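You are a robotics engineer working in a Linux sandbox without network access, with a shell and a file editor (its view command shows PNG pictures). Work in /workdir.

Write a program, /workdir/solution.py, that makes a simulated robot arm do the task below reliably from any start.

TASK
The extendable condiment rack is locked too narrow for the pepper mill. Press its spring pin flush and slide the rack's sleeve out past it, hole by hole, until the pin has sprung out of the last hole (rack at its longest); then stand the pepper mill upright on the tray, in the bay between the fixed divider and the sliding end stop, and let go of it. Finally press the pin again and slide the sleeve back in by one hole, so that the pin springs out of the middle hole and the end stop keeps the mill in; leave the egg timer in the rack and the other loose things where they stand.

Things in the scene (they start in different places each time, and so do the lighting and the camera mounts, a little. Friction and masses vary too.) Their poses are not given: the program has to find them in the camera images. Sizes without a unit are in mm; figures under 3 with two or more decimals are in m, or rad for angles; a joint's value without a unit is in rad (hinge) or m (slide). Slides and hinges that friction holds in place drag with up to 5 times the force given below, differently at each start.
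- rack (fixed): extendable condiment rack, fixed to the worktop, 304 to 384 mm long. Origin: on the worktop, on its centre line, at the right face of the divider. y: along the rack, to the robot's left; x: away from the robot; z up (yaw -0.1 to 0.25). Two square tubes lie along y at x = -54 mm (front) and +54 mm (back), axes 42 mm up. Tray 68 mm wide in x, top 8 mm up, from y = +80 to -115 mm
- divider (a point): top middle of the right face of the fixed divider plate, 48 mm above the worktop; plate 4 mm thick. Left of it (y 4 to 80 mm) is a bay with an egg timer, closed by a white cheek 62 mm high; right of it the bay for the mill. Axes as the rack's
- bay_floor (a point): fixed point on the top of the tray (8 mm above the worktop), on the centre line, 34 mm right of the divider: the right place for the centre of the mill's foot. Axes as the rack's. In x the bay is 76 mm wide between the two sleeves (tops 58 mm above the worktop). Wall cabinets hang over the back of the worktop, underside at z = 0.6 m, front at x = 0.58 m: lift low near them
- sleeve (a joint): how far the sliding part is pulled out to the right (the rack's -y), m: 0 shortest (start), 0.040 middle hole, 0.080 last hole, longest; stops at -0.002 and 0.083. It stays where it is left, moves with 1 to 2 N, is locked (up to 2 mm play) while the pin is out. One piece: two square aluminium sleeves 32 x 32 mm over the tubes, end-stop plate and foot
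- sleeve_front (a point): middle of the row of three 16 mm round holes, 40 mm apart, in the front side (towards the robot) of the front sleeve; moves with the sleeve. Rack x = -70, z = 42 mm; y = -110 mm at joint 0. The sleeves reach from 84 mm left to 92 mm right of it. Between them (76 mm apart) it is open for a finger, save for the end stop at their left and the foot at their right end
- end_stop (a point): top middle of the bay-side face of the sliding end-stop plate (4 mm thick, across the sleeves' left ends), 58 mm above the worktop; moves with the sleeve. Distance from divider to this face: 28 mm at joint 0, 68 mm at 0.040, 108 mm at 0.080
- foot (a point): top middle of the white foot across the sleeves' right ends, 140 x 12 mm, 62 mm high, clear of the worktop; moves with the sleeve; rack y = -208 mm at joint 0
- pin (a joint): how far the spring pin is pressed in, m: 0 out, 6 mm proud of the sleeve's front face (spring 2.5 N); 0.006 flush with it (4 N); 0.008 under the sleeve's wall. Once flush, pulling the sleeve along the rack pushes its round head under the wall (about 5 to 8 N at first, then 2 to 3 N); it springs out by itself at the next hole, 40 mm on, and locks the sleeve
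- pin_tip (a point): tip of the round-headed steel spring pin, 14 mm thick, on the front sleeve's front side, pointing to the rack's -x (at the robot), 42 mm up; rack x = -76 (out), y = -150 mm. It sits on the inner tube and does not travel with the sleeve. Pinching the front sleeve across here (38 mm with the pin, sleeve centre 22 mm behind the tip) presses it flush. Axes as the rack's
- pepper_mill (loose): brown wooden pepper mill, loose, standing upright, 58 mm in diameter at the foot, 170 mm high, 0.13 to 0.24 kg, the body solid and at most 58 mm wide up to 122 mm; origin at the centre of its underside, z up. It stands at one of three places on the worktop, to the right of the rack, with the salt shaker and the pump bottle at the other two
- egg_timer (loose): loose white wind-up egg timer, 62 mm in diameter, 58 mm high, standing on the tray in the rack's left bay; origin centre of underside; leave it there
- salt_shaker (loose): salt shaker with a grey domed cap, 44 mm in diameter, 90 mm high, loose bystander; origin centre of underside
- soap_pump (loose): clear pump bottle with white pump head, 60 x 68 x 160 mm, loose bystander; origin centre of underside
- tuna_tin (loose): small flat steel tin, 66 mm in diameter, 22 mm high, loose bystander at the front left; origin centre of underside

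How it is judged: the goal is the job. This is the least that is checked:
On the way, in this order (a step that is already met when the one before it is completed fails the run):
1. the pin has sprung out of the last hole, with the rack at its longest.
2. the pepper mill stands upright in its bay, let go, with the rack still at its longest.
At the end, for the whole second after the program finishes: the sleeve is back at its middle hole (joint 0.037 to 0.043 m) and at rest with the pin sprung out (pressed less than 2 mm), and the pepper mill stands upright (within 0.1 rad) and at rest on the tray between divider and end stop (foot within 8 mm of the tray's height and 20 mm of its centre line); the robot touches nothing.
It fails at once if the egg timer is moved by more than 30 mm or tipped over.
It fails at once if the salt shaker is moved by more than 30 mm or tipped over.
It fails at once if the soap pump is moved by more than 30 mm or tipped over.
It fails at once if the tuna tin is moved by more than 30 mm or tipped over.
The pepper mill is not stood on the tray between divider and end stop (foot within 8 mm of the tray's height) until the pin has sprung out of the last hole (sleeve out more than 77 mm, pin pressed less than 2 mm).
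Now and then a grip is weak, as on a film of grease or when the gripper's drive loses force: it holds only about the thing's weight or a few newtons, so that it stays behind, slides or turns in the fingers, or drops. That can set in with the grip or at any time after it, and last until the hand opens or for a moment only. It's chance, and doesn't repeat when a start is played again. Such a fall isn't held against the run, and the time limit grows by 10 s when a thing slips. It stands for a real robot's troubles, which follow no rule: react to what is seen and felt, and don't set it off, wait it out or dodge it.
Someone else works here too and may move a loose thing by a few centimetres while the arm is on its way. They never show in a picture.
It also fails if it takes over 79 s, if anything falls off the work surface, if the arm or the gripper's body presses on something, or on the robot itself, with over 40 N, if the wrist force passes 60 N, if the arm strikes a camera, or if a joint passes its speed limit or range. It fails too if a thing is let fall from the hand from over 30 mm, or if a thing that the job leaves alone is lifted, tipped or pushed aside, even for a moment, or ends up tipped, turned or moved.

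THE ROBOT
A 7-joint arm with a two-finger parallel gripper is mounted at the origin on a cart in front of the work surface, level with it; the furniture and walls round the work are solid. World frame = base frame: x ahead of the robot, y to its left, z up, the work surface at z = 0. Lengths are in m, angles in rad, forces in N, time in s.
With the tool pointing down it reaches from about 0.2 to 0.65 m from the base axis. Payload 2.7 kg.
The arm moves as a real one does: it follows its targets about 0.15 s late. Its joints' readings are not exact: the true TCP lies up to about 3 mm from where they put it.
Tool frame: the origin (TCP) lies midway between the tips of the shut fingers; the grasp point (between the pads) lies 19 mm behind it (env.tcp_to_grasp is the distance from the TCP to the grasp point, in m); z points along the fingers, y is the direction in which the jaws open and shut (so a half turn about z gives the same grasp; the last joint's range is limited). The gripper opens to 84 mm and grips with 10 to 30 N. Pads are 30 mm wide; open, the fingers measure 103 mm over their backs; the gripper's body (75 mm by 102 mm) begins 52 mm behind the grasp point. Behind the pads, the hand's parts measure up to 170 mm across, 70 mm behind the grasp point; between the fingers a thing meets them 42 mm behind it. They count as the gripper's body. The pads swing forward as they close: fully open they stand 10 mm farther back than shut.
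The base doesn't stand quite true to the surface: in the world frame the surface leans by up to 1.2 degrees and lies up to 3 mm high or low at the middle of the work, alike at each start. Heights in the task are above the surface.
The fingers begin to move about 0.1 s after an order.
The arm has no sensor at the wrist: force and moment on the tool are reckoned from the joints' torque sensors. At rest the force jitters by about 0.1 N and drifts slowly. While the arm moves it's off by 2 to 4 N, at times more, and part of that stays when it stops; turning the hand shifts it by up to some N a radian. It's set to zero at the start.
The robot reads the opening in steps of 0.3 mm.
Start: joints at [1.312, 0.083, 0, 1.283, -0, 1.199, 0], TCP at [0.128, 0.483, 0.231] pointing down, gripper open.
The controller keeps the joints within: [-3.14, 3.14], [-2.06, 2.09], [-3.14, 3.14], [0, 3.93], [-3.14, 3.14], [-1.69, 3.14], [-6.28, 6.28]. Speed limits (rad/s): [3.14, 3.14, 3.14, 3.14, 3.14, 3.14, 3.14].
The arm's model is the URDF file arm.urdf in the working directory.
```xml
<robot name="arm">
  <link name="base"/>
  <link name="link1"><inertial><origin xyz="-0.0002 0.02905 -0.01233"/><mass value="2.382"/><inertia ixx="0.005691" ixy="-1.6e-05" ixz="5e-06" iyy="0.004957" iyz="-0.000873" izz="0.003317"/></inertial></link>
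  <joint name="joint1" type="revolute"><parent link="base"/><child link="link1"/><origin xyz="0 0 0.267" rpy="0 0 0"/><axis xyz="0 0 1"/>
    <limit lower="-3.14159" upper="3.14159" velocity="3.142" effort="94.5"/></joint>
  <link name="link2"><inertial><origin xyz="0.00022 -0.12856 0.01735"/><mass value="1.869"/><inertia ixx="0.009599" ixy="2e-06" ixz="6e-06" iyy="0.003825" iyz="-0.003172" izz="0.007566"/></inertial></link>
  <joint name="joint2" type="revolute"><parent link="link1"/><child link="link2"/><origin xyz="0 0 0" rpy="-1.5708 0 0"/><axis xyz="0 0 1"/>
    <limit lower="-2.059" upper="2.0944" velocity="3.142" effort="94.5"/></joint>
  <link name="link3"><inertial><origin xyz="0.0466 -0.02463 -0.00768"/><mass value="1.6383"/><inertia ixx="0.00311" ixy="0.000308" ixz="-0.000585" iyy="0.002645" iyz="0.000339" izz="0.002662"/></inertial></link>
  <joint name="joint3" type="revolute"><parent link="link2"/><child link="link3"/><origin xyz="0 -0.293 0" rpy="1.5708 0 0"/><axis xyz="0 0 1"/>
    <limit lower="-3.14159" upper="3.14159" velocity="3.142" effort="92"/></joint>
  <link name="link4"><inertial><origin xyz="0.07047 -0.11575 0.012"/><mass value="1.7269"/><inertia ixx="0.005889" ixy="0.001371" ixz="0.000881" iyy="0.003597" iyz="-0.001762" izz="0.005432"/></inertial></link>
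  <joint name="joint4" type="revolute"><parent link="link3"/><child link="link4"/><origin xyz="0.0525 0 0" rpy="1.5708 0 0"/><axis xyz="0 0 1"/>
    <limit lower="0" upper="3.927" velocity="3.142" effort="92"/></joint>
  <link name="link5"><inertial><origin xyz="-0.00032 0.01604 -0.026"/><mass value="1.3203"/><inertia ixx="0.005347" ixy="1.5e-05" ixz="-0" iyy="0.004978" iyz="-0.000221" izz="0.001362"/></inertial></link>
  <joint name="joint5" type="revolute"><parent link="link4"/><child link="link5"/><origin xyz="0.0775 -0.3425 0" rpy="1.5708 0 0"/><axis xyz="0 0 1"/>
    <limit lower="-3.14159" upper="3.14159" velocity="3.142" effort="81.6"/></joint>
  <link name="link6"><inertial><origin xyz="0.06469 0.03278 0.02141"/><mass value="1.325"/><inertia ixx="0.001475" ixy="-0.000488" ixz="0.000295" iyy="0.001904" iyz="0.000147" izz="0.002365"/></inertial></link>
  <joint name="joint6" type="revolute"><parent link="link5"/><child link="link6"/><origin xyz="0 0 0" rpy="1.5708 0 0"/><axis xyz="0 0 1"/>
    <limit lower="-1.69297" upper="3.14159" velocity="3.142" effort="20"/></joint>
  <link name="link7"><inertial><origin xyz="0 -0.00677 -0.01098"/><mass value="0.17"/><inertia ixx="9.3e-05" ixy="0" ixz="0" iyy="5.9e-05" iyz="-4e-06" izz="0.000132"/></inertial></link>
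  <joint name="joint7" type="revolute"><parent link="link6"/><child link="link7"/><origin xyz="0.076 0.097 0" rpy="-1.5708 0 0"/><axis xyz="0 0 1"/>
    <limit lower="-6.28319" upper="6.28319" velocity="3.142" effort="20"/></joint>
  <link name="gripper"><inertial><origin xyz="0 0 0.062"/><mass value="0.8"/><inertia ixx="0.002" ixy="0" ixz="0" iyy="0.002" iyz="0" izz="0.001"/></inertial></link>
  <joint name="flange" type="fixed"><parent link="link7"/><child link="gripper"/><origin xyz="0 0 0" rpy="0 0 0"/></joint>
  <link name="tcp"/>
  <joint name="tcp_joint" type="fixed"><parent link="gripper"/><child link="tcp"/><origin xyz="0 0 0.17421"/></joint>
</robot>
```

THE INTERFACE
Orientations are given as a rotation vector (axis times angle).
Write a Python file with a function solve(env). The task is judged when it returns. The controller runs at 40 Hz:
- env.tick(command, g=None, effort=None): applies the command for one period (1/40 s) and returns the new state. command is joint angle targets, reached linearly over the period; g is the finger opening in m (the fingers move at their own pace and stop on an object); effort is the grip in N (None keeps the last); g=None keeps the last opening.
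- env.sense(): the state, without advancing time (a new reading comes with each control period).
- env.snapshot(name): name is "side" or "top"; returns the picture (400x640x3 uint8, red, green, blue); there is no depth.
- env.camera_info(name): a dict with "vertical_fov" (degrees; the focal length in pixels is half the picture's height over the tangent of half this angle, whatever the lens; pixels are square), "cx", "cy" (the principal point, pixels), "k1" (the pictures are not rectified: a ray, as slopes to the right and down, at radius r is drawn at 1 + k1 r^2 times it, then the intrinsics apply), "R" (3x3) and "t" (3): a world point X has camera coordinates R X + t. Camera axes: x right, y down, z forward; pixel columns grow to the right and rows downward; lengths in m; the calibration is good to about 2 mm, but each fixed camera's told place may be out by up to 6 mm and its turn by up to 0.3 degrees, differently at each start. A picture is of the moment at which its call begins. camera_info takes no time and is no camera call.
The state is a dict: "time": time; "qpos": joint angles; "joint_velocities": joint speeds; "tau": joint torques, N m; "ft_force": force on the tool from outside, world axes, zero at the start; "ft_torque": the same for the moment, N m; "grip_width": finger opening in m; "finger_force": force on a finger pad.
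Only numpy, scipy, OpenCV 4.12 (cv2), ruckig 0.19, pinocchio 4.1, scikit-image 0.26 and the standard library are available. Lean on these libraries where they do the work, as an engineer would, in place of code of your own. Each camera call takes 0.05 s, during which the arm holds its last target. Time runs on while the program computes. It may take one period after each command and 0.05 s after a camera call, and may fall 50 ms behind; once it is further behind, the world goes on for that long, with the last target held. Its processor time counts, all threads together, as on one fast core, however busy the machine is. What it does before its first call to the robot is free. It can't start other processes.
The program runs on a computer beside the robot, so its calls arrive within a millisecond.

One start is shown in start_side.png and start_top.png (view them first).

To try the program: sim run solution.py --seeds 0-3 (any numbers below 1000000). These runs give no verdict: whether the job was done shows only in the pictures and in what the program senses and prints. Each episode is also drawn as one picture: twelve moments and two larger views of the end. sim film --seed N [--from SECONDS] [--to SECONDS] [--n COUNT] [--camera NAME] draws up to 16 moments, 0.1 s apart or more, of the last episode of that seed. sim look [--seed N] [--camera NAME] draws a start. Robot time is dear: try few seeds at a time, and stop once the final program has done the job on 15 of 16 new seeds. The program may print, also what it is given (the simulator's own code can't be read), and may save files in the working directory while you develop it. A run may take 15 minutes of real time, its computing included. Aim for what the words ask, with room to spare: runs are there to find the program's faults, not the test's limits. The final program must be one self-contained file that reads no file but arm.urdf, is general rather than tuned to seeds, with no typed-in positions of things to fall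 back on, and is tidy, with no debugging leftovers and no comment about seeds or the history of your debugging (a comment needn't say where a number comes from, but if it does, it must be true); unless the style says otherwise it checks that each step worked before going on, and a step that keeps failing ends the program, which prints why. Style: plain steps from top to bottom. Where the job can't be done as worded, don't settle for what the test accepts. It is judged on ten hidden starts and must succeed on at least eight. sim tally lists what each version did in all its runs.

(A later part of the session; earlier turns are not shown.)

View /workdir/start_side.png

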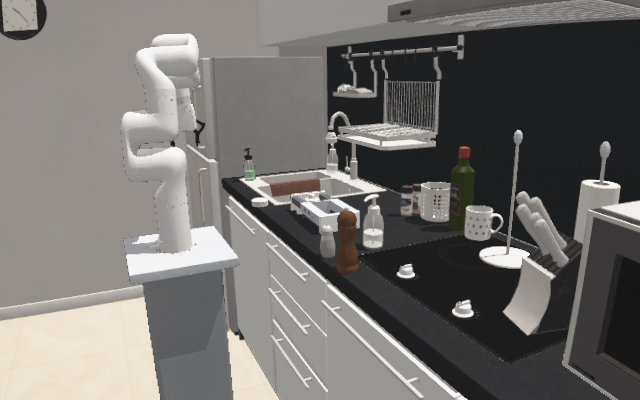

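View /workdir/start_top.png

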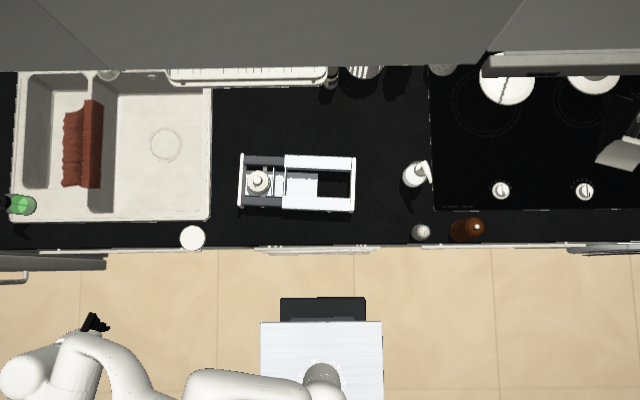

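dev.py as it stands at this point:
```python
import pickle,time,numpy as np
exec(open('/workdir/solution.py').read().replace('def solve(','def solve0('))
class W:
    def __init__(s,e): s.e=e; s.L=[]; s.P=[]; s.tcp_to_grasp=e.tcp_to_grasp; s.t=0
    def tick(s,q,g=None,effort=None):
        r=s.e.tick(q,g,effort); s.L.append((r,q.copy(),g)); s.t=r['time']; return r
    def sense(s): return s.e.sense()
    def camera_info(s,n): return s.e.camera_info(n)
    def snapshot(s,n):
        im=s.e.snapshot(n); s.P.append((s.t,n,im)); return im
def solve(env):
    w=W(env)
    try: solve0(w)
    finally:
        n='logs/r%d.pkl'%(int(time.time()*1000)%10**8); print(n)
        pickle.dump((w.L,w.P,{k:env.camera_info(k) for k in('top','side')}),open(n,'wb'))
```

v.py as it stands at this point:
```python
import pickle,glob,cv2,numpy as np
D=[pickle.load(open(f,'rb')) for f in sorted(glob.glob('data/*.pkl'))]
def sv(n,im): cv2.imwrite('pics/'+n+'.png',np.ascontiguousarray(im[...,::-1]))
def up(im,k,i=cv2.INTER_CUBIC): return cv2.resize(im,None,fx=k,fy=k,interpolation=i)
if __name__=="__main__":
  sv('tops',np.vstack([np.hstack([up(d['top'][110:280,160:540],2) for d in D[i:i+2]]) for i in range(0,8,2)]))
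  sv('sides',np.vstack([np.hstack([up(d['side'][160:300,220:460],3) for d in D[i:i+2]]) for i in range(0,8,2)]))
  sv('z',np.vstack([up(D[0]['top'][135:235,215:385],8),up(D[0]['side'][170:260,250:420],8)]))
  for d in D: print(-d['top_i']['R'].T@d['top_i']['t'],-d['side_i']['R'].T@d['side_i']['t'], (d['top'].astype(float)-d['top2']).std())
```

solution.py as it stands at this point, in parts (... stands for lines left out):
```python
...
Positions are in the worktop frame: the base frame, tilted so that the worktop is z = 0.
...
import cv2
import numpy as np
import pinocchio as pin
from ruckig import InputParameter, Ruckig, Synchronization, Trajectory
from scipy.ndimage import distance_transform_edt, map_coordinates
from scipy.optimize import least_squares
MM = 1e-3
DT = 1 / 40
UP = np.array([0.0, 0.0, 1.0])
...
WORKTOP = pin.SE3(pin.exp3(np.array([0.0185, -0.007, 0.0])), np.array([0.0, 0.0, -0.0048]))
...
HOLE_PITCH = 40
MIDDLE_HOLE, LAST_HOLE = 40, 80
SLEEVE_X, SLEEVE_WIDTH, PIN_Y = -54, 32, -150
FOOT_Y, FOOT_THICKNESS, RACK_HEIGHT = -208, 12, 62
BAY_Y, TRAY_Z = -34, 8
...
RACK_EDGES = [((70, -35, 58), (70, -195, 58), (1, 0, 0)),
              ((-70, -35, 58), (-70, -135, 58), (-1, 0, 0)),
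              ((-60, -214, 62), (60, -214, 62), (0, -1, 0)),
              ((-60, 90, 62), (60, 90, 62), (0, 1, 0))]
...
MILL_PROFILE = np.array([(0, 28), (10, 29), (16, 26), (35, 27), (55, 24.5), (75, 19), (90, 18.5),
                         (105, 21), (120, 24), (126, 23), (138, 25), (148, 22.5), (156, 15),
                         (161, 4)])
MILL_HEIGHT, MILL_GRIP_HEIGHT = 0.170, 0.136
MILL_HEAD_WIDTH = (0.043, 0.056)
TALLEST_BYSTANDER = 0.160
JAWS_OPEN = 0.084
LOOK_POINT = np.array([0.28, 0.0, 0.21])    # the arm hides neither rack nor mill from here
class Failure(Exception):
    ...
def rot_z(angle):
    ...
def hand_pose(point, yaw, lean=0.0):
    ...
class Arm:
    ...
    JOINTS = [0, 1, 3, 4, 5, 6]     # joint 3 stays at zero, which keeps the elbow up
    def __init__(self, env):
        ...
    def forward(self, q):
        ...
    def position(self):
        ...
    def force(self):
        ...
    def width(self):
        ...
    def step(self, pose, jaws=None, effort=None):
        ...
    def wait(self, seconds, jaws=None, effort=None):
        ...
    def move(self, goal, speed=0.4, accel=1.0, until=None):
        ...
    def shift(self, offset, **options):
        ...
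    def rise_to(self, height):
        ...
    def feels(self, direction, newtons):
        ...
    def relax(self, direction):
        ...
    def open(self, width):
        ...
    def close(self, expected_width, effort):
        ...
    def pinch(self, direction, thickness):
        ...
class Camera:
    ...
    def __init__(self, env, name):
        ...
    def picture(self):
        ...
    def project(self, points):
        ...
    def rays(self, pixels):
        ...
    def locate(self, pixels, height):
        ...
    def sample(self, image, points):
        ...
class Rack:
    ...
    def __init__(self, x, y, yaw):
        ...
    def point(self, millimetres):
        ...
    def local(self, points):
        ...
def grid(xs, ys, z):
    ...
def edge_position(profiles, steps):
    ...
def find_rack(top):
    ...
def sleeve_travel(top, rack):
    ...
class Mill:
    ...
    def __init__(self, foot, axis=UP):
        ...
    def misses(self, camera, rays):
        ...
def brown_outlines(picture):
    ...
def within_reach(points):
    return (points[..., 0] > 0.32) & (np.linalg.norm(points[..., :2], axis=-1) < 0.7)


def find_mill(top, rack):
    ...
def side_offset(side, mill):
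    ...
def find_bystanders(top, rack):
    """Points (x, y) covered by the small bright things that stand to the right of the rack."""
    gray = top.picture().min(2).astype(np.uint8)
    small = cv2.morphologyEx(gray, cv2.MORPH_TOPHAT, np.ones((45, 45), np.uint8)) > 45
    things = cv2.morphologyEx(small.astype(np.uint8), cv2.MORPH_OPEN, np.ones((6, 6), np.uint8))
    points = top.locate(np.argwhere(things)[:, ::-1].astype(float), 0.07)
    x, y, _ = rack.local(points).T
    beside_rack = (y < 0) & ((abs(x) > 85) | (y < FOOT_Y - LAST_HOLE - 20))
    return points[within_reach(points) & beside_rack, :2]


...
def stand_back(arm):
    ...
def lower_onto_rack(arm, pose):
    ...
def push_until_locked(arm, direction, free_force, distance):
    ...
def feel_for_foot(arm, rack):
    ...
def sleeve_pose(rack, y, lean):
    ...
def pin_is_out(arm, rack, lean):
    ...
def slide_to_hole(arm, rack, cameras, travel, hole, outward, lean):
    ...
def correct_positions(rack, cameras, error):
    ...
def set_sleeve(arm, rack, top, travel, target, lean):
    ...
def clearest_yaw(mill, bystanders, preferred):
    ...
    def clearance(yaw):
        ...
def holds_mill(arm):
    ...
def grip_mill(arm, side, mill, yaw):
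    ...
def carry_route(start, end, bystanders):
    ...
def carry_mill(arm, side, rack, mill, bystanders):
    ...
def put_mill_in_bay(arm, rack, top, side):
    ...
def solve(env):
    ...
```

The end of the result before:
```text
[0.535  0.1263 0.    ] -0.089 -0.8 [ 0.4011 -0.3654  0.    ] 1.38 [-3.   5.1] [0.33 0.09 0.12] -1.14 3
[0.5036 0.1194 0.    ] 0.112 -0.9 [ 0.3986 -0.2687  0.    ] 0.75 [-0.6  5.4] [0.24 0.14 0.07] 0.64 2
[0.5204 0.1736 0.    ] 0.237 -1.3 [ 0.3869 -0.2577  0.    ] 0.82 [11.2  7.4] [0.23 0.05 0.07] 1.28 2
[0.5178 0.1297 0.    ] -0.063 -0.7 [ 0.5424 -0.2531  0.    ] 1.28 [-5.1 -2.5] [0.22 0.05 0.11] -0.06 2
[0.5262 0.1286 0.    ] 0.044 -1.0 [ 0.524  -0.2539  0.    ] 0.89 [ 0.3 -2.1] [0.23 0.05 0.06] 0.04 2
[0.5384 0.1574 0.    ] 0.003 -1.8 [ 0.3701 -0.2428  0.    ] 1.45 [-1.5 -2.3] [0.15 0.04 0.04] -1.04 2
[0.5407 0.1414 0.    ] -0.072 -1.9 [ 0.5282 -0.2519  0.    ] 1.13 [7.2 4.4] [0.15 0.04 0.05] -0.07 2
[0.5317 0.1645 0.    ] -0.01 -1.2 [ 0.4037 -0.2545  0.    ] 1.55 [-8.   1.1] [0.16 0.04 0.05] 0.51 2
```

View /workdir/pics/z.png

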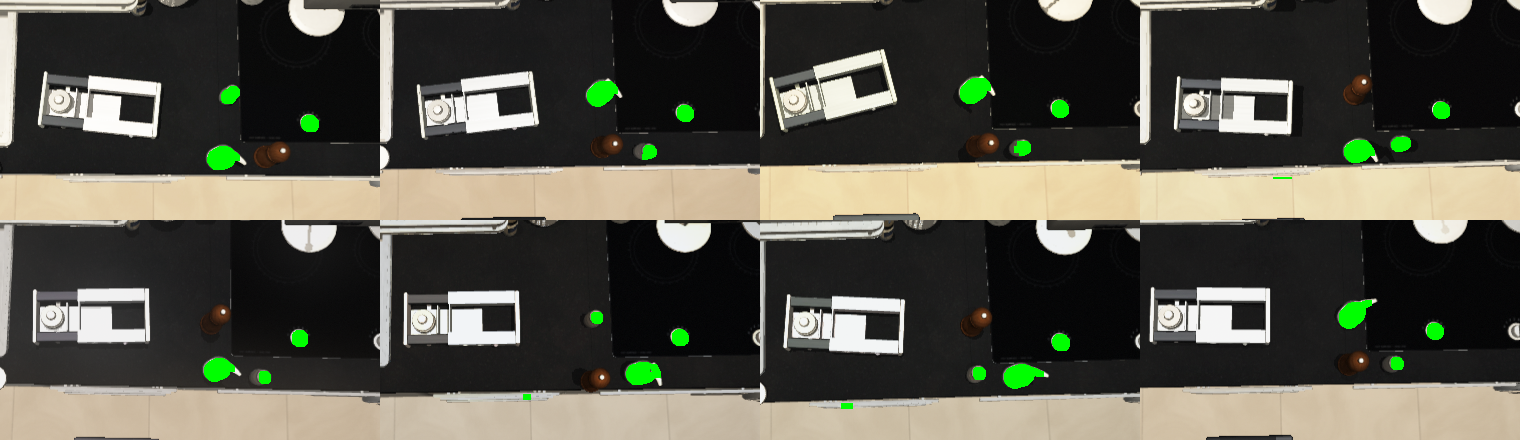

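```bash
cd /workdir; sed -i 's/points\[..., 0\] > 0.32/points[..., 0] > 0.335/; s/np.ones((6, 6)/np.ones((5, 5)/' solution.py; sim run dev.py --seeds 0-2
```

```text
seed 0: ran (51.06 s, 0.23 s of it while the program computed)
  peaks (forces smoothed over 0.04 s; joint_speed as a share of its limit): {'wrist_N': 25.49, 'joint_speed': 0.73}
  printed:
    t0 -0.770073397877173
    foot [   0.  -206.1   42.2] [   0.  -210.2   42.2]
    sleeve [ -57.1 -150.1   26.9] 0.031349999999999996
    slid True [ -54.1 -191.    27. ] [ 1.  16.3  2.5]
    pin 1.4351357147097588
    17.8 s: sleeve at 40.2 mm, pin out
    sleeve [ -53.9 -150.3   27.3] 0.031634999999999996
    slid True [ -54.1 -191.3   27.3] [-1.9 16.2  5. ]
    pin 1.4480337873101234
    27.1 s: sleeve at 80.1 mm, pin out
    27.1 s: mill at x -89.6, y -502.0 mm in the rack's frame 1.3504260341659937
    side [-0.8  4.5] [-0.8  5.1] -1.1365412233040375
    grip 0.04674 30.39065170702088 [-0.7  6.3]
    carry 32.4333 0.04674 [0.9 7.9]
    carry 33.7083 0.04674 [1.1 2.4]
    carry 35.1083 0.04674 [-44.6   0.4]
    down [ -0.2 -34.    7.5]
    39.5 s: mill at x 2.9, y -33.0 mm in the rack's frame 1.6828409688208905
    sleeve [ -53.6 -145.8   28. ] 0.031634999999999996
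    slid True [ -53.7 -102.8   27.9] [ -8.9 -12.7   8.3]
    pin 1.4614937826991081
    49.6 s: sleeve at 38.8 mm, pin out
    [  2.74467721 -33.00927994   8.        ]
    done
    logs/r17813044.pkl
seed 1: ran (54.18 s, 0.05 s of it while the program computed)
  peaks (forces smoothed over 0.04 s; joint_speed as a share of its limit): {'wrist_N': 23.45, 'joint_speed': 0.68}
  printed:
    t0 -1.2656327343457523
    foot [   0.  -213.1   42.5] [ 2.000e-01 -2.173e+02  4.240e+01]
    sleeve [ -50.3 -150.    27.7] 0.031349999999999996
    slid True [ -54.2 -190.9   27.7] [-14.6  13.1  12.3]
    pin 1.4455131813883781
    17.8 s: sleeve at 39.6 mm, pin out
    sleeve [ -54.1 -149.8   27.2] 0.031349999999999996
    slid True [ -54.2 -190.5   27.2] [-9.3 13.9 10.8]
    pin 1.444048024713993
    27.1 s: sleeve at 79.3 mm, pin out
    27.1 s: mill at x -231.3, y -387.8 mm in the rack's frame 0.8778177344295794
    side [3.8 5.7] [3.9 6.6] 1.2846810147681187
    grip 0.046454999999999996 28.44151158161349 [3.9 6.4]
    lost {'time': 30.175, 'qpos': array([-6.05580656e-01,  1.31046569e-01,  2.25021932e-05,  9.78562407e-01,
            2.55262095e-02,  8.51687402e-01, -1.90711387e+00]), 'joint_velocities': array([ 6.75484069e-05,  1.80492459e-03, -4.06496232e-05, -2.74030408e-03,
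           -2.82863456e-04,  3.75461007e-03,  1.99222918e-04]), 'tau': array([-6.40105415e-01, -2.04678156e+01, -6.37518998e-01,  1.43935625e+01,
           -2.24138588e-02, -1.48273913e+00,  1.86469567e-02]), 'ft_force': array([-0.0996565 ,  0.71456798,  0.76273335]), 'ft_torque': array([ 0.02486828, -0.08857009,  0.0361668 ]), 'finger_force': 7.108373187377097, 'grip_width': 0.04731}
    32.5 s: mill at x -233.3, y -386.7 mm in the rack's frame 0.8950234216198472
    side [3.9 5.3] [3.8 6.7] 1.2846810147681187
    grip 0.046454999999999996 30.47496701397904 [4.6 6.9]
    carry 36.25 0.046454999999999996 [ 5.2 10. ]
    carry 38.15 0.046454999999999996 [-39.    5.3]
    down [ -0.2 -33.9   7.7]
    42.5 s: mill at x 0.2, y -35.5 mm in the rack's frame 2.034617962826461
    sleeve [ -53.6 -145.9   28.1] 0.031634999999999996
    slid True [ -53.7 -103.1   28. ] [ 3.  -9.8  1.3]
    pin 1.4522045105695724
    52.7 s: sleeve at 38.5 mm, pin out
    [ -0.16380424 -35.36232235   8.        ]
    done
    logs/r17814882.pkl
seed 2: ran (48.75 s, 0.05 s of it while the program computed)
  peaks (forces smoothed over 0.04 s; joint_speed as a share of its limit): {'wrist_N': 28.23, 'joint_speed': 0.73}; upsets: ['pepper_mill was moved 19 mm at 1.9 s']
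  printed:
    t0 -0.6609793381481947
    foot [   0.  -207.7   42.2] [ 1.000e-01 -2.118e+02  4.220e+01]
    sleeve [ -58.5 -150.1   26.7] 0.031349999999999996
    slid True [ -54.1 -190.9   26.7] [ 3.3 15.9 -0.5]
    pin 1.4176784455776215
    17.8 s: sleeve at 40.3 mm, pin out
    sleeve [ -53.9 -150.4   27.2] 0.031349999999999996
    slid True [ -54.1 -191.3   27.2] [-1.  16.   6.3]
    pin 1.4247673004865646
    27.0 s: sleeve at 80.3 mm, pin out
    27.0 s: mill at x 66.2, y -388.5 mm in the rack's frame 1.1730854249655136
    side [-2.  -3.5] [-2.1 -3.1] -0.06339141720560579
    grip 0.04731 30.44911666225744 [-0.8 -3.4]
    carry 31.25 0.04731 [-0.3 -1.7]
    carry 33.0 0.04731 [-41.3  -8.5]
    down [ -0.2 -34.    7.9]
    37.3 s: mill at x 1.3, y -34.3 mm in the rack's frame 1.5305553024189724
    sleeve [ -53.6 -145.7   27.9] 0.031634999999999996
    slid True [ -53.8 -102.8   27.8] [ -6.9 -14.6   7.8]
    pin 1.4545021578669548
    47.3 s: sleeve at 38.8 mm, pin out
    [  1.27873596 -34.45548018   8.        ]
    done
    logs/r17804399.pkl
seed 0 drawn, picture: /workdir/pics/film_14_0.png
seed 1 drawn, picture: /workdir/pics/film_14_1.png
seed 2 drawn, picture: /workdir/pics/film_14_2.png
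3 run
```

View /workdir/pics/film_14_0.png

```bash
cd /workdir; cat > lg.py <<'E'
import sys,pickle
from solution import *
from v import sv,up
np.set_printoptions(precision=1,suppress=True,floatmode='fixed')
model=pin.buildModelFromUrdf('arm.urdf'); data=model.createData(); F=model.getFrameId('tcp')
def fk(q):
    pin.framesForwardKinematics(model,data,q); return WORKTOP.actInv(data.oMf[F]).translation*1e3
if __name__=="__main__":
  L,P,I=pickle.load(open(sys.argv[1],'rb')); a,b,k=map(float,sys.argv[2:5])
  for r,q,g in [l for l in L if a<=l[0]['time']<=b][::int(k)]: print(round(r['time'],2),fk(q),fk(r['qpos']),r['ft_force'],round(r['grip_width']*1e3,1),round(r['finger_force'],1))
  ims=[up(im[100:300,200:520] if n=='top' else im[130:290,230:486],2 if n=='top' else 2.5) for t,n,im in P if t>26]
  ims+=[ims[0]*0]*(-len(ims)%3); sv('z',np.vstack([np.hstack(ims[i:i+3]) for i in range(0,len(ims),3)]))
E
python lg.py logs/r17814882.pkl 29.4 30.8 1;  python lg.py logs/r17813044.pkl 34.5 38 3
```

View /workdir/pics/z.png

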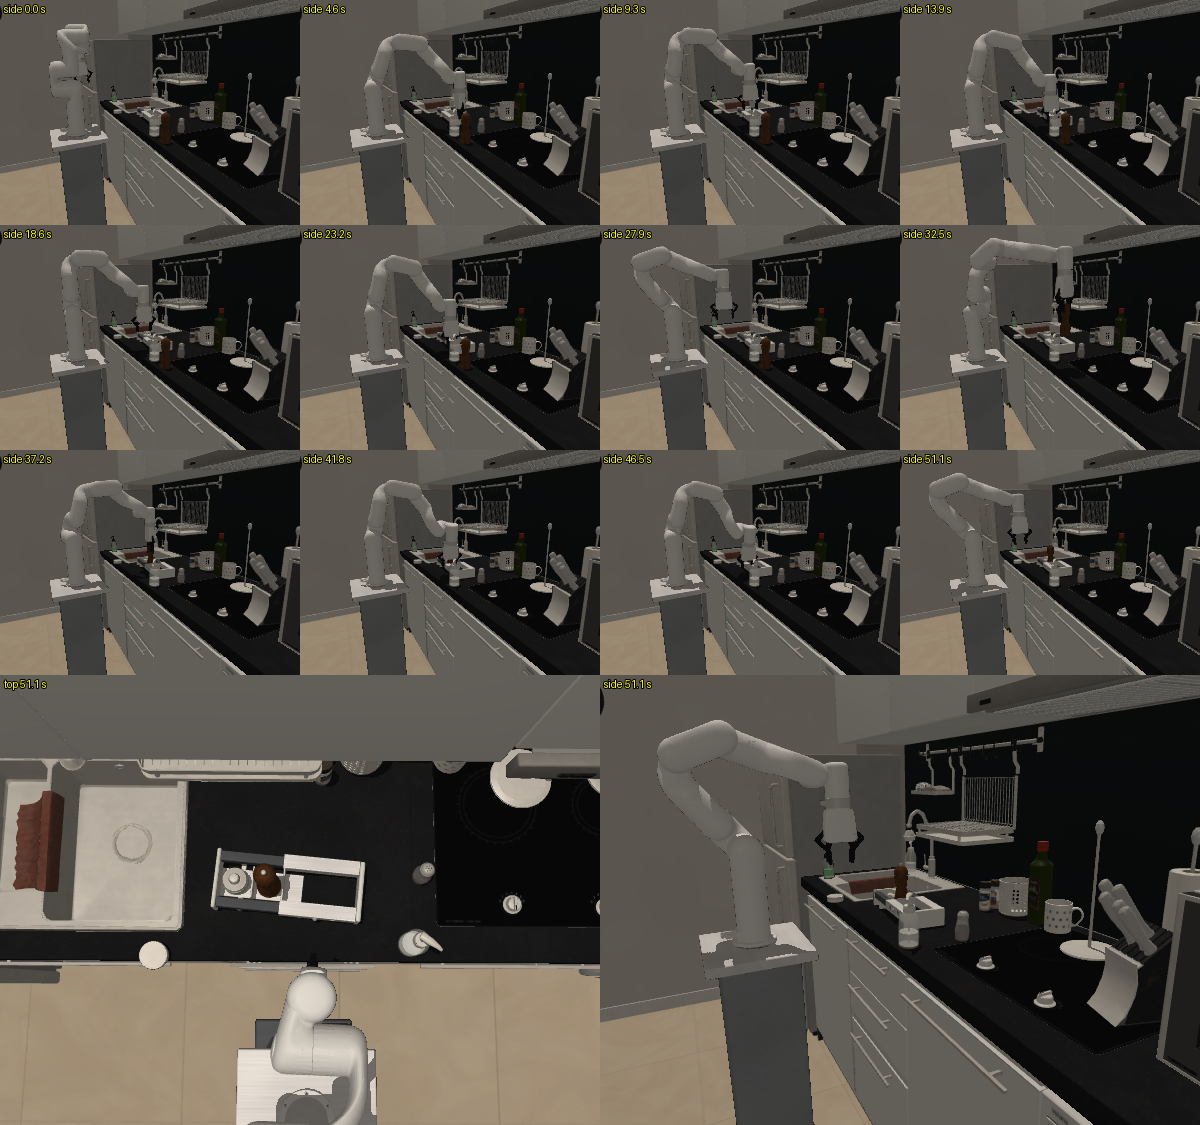

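```text
29.4 [ 392.0 -263.9  117.3] [ 391.6 -263.7  117.5] [-0.7  0.4  0.6] 84.1 0.0
29.43 [ 392.0 -263.9  117.3] [ 391.7 -263.7  117.3] [-0.5  0.1  0.9] 84.1 0.0
29.45 [ 392.0 -263.9  117.3] [ 391.7 -263.7  117.3] [-0.4  0.1  0.6] 81.5 0.0
29.48 [ 392.0 -263.9  117.3] [ 391.8 -263.8  117.2] [-0.4  0.4  0.6] 78.1 0.0
29.5 [ 392.0 -263.9  117.3] [ 391.8 -263.8  117.2] [-0.3  0.4  0.8] 74.4 0.0
29.52 [ 392.0 -263.9  117.3] [ 391.9 -263.8  117.2] [-0.4  0.4  0.9] 70.7 0.0
29.55 [ 392.0 -263.9  117.3] [ 391.9 -263.8  117.2] [-0.2  0.5  1.0] 67.3 0.0
29.57 [ 392.0 -263.9  117.3] [ 391.9 -263.9  117.2] [-0.2  0.5  1.2] 65.0 0.0
29.6 [ 392.0 -263.9  117.3] [ 391.9 -263.9  117.2] [-0.2  0.4  1.2] 63.3 0.0
29.62 [ 392.0 -263.9  117.3] [ 391.9 -263.9  117.3] [-0.3  0.4  1.0] 61.8 0.0
29.65 [ 392.0 -263.9  117.3] [ 392.0 -263.9  117.3] [-0.3  0.4  1.1] 60.4 0.0
29.68 [ 392.0 -263.9  117.3] [ 392.0 -263.9  117.3] [-0.2  0.4  1.0] 58.7 0.0
29.7 [ 392.0 -263.9  117.3] [ 392.0 -263.9  117.3] [-0.2  0.4  1.0] 57.3 0.0
29.73 [ 392.0 -263.9  117.3] [ 392.0 -263.9  117.3] [-0.2  0.3  1.1] 55.9 0.0
29.75 [ 392.0 -263.9  117.3] [ 392.0 -263.9  117.3] [-0.2  0.3  1.1] 54.4 0.0
29.77 [ 392.0 -263.9  117.3] [ 392.0 -263.9  117.3] [-0.4  0.4  1.0] 52.7 0.0
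29.8 [ 392.0 -263.9  117.3] [ 392.0 -263.9  117.3] [-0.3  0.3  1.0] 51.3 0.0
29.82 [ 392.0 -263.9  117.3] [ 392.0 -263.9  117.3] [-0.6  0.3  1.3] 49.9 0.2
29.85 [ 392.0 -263.9  117.3] [ 392.0 -263.9  117.3] [0.2 0.2 1.2] 48.5 0.5
29.88 [ 392.0 -263.9  117.3] [ 392.0 -264.0  117.4] [-0.3  0.1  3.3] 47.3 10.6
29.9 [ 392.0 -263.9  117.3] [ 392.2 -264.1  117.6] [-0.2  0.5  1.1] 46.7 23.8
29.93 [ 392.0 -263.9  117.3] [ 392.2 -264.1  117.7] [-0.6  0.6  1.4] 46.5 30.4
29.95 [ 392.0 -263.9  117.3] [ 392.2 -264.1  117.6] [-0.4  0.7  1.9] 46.5 30.5
29.98 [ 392.0 -263.9  117.3] [ 392.2 -264.1  117.7] [-0.6  0.6  2.0] 46.5 30.5
30.0 [ 392.0 -263.9  117.3] [ 392.2 -264.1  117.7] [-0.5  0.6  1.8] 46.5 30.5
30.02 [ 392.0 -263.9  117.3] [ 392.2 -264.1  117.7] [-0.6  0.5  2.0] 46.5 30.5
30.05 [ 392.0 -263.9  117.3] [ 392.2 -264.1  117.7] [-0.6  0.5  2.0] 46.5 30.5
30.07 [ 392.0 -263.9  117.3] [ 392.3 -264.1  117.7] [0.3 0.4 1.2] 46.5 29.2
30.1 [ 392.0 -263.9  117.3] [ 392.3 -264.1  117.7] [-0.4  0.5  1.3] 46.5 28.4
30.18 [ 392.0 -263.9  117.3] [ 392.2 -264.0  117.5] [-0.1  0.7  0.8] 47.3 7.1
30.2 [ 392.0 -263.9  117.3] [ 392.2 -264.0  117.5] [-0.2  0.7  0.6] 47.6 5.5
30.23 [ 392.0 -263.9  117.3] [ 392.1 -264.0  117.5] [-0.0  0.8  0.8] 47.6 5.6
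30.25 [ 392.0 -263.9  117.3] [ 392.1 -264.0  117.4] [-0.1  1.0  0.7] 47.6 5.2
30.27 [ 392.0 -263.9  117.3] [ 392.1 -264.0  117.4] [-0.1  0.9  0.7] 47.6 5.2
30.3 [ 392.0 -263.9  117.3] [ 392.1 -264.0  117.4] [-0.1  0.9  0.4] 49.9 0.0
30.32 [ 392.0 -263.9  117.3] [ 392.0 -263.9  117.4] [-0.5  1.0  0.2] 53.6 0.1
30.35 [ 392.0 -263.9  117.3] [ 392.0 -263.9  117.3] [-0.1  0.9  0.6] 57.3 0.0
30.38 [ 392.0 -263.9  117.3] [ 392.0 -263.9  117.3] [0.0 1.0 0.7] 61.0 0.0
30.4 [ 392.0 -263.9  117.3] [ 392.0 -263.9  117.3] [0.0 1.2 0.6] 64.7 0.0
30.43 [ 392.0 -263.9  117.3] [ 392.0 -263.9  117.3] [0.1 0.9 0.7] 68.4 0.0
30.45 [ 392.0 -263.9  117.3] [ 392.0 -263.9  117.3] [0.1 1.2 0.6] 72.1 0.0
30.48 [ 392.0 -263.9  117.3] [ 392.0 -263.9  117.3] [0.1 1.2 0.8] 76.1 0.0
30.5 [ 392.0 -263.9  117.3] [ 392.0 -263.9  117.3] [-0.0  1.2  0.8] 79.8 0.0
30.52 [ 392.0 -263.9  117.3] [ 392.0 -263.9  117.3] [0.1 1.1 0.7] 82.9 0.0
30.55 [ 392.0 -263.9  117.3] [ 392.0 -263.9  117.3] [0.1 1.1 0.5] 83.8 0.0
30.57 [ 392.0 -263.9  117.3] [ 392.0 -263.9  117.3] [0.1 1.1 0.3] 84.1 0.0
30.6 [ 392.0 -263.9  117.3] [ 392.0 -263.9  117.3] [0.1 1.2 0.3] 84.1 0.0
30.62 [ 392.0 -263.9  117.5] [ 392.0 -263.9  117.3] [0.1 1.1 0.3] 84.1 0.0
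30.65 [ 392.0 -263.9  117.9] [ 392.0 -263.9  117.3] [0.1 1.1 0.5] 84.1 0.0
30.68 [ 392.0 -263.9  118.7] [ 392.0 -263.9  117.3] [0.1 1.1 0.2] 84.1 0.0
30.7 [ 392.0 -263.9  119.9] [ 391.9 -263.9  117.4] [0.1 1.3 0.1] 84.1 0.0
30.73 [ 392.0 -263.9  121.8] [ 391.9 -263.9  117.5] [0.3 1.2 0.0] 84.1 0.0
30.75 [ 392.0 -263.9  124.3] [ 391.9 -263.8  117.8] [ 0.0  1.4 -0.1] 84.1 0.0
30.77 [ 392.0 -263.9  127.4] [ 391.8 -263.8  118.3] [ 0.0  1.2 -0.5] 84.1 0.0
30.8 [ 392.0 -263.9  131.2] [ 391.7 -263.8  119.1] [ 0.7  0.7 -0.5] 84.1 0.0
34.51 [503.2   2.6 231.2] [491.3 -40.8 248.4] [ 6.3 -9.3 -0.1] 46.7 30.7
34.58 [509.7  25.1 222.0] [497.8 -18.3 239.2] [ 7.4 -8.4 -2.0] 46.7 30.7
34.66 [516.0  47.3 212.9] [504.2   4.2 230.0] [ 6.6 -7.6 -0.6] 46.7 30.7
34.73 [521.6  66.7 204.9] [510.5  26.6 220.8] [ 7.0 -9.4 -1.5] 46.7 30.7
34.81 [525.6  80.7 199.2] [516.4  47.9 212.1] [ 7.2 -8.6 -1.0] 46.7 30.7
34.88 [528.0  89.1 195.7] [521.2  66.2 204.6] [ 7.2 -7.7 -2.3] 46.7 30.7
34.96 [528.9  92.3 194.4] [524.6  79.7 198.9] [ 7.4 -7.3 -3.0] 46.7 30.7
35.03 [529.0  92.6 194.3] [526.7  87.9 195.5] [ 6.5 -7.5 -2.5] 46.7 30.7
35.11 [529.0  92.6 194.3] [527.7  91.6 194.0] [ 7.6 -8.4 -2.5] 46.7 30.7
35.23 [529.0  92.6 193.7] [528.4  92.7 193.5] [ 6.7 -9.0 -2.3] 46.7 30.7
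35.31 [529.0  92.6 190.5] [528.6  92.7 193.4] [ 6.1 -8.9 -1.9] 46.7 30.7
35.38 [529.0  92.6 186.0] [528.8  92.7 192.1] [ 7.0 -9.3 -1.5] 46.7 30.7
35.46 [529.0  92.6 181.5] [528.9  92.6 189.1] [ 6.5 -9.0 -1.3] 46.7 30.7
35.53 [529.0  92.6 177.0] [528.8  92.6 185.0] [ 6.4 -9.6 -1.1] 46.7 30.7
35.61 [529.0  92.6 172.5] [528.7  92.6 180.5] [ 6.5 -9.3 -1.3] 46.7 30.7
35.68 [529.0  92.6 168.0] [528.7  92.5 176.0] [ 7.1 -8.5 -1.3] 46.7 30.7
35.76 [529.0  92.6 163.5] [528.7  92.6 171.5] [ 6.5 -9.0 -1.2] 46.7 30.7
35.83 [529.0  92.6 159.0] [528.7  92.5 167.0] [ 5.1 -8.8 -0.5] 46.7 30.7
35.91 [529.0  92.6 154.5] [528.7  92.5 162.5] [ 6.3 -9.1 -0.5] 46.7 30.7
35.98 [529.0  92.6 150.0] [528.6  92.5 158.0] [ 7.1 -8.4  0.3] 46.7 30.7
36.06 [529.0  92.6 145.5] [528.6  92.5 153.5] [ 7.4 -8.3 -0.3] 46.7 30.7
36.13 [529.0  92.6 141.0] [528.6  92.5 149.0] [ 7.1 -8.3 -0.4] 46.7 30.7
36.21 [529.0  92.6 136.5] [528.6  92.5 144.5] [ 7.8 -8.3 -1.0] 46.7 30.7
36.28 [529.0  92.6 132.6] [528.6  92.6 140.0] [ 7.0 -7.9 -2.0] 46.7 30.7
36.36 [529.0  92.6 131.3] [528.5  92.5 135.7] [ 5.8 -8.4 -1.8] 46.7 30.7
36.43 [529.0  92.6 131.3] [528.4  92.5 132.6] [ 5.8 -8.4 -2.1] 46.7 30.7
36.51 [529.0  92.6 131.1] [528.3  92.5 131.1] [ 6.2 -8.0 -1.9] 46.7 30.7
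36.58 [529.0  92.6 130.4] [528.4  92.5 130.6] [ 6.4 -8.1 -1.0] 46.7 30.7
36.66 [529.0  92.6 129.7] [528.5  92.5 130.3] [ 5.8 -8.0 -1.3] 46.7 30.7
36.73 [529.0  92.6 128.9] [528.6  92.5 129.7] [ 5.8 -7.9 -1.5] 46.7 30.7
36.81 [529.0  92.6 128.2] [528.6  92.5 129.0] [ 6.2 -8.3 -1.0] 46.7 30.7
36.88 [529.0  92.6 127.4] [528.6  92.5 128.2] [ 6.7 -7.8 -0.8] 46.7 30.7
36.96 [529.0  92.6 126.7] [528.6  92.5 127.5] [ 6.9 -7.8 -0.7] 46.7 30.7
37.03 [529.0  92.6 125.9] [528.6  92.5 126.7] [ 7.0 -8.2 -1.6] 46.7 30.7
37.11 [529.0  92.6 125.2] [528.6  92.5 126.0] [ 6.8 -8.4 -1.0] 46.7 30.7
37.18 [529.0  92.6 124.4] [528.6  92.5 125.3] [ 6.9 -8.5 -0.8] 46.7 30.7
37.26 [529.0  92.6 124.8] [528.8  92.6 124.8] [ 6.6 -9.3  3.0] 46.7 30.9
37.33 [529.0  92.6 124.8] [529.0  92.6 124.8] [ 6.2 -9.5  2.1] 46.7 30.9
37.41 [529.0  92.6 124.8] [528.9  92.6 124.7] [ 7.0 -9.2  1.1] 52.4 0.0
37.48 [529.0  92.6 124.8] [528.9  92.6 124.7] [ 6.9 -9.5  1.3] 63.8 0.0
37.56 [529.0  92.6 124.8] [529.0  92.6 124.7] [ 7.0 -9.3  1.4] 75.0 0.0
37.63 [529.0  92.6 124.8] [529.0  92.6 124.8] [ 7.1 -9.6  1.1] 83.8 0.0
37.71 [529.0  92.6 124.8] [529.0  92.6 124.8] [ 6.9 -9.4  1.0] 84.1 0.0
37.78 [529.0  92.6 126.1] [529.0  92.6 124.8] [ 7.0 -9.6  0.9] 84.1 0.0
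37.86 [529.0  92.6 131.7] [528.8  92.6 125.2] [ 6.9 -9.4  0.5] 84.1 0.0
37.93 [529.0  92.6 143.0] [528.6  92.5 127.7] [ 6.8 -8.4 -1.2] 84.1 0.0
```

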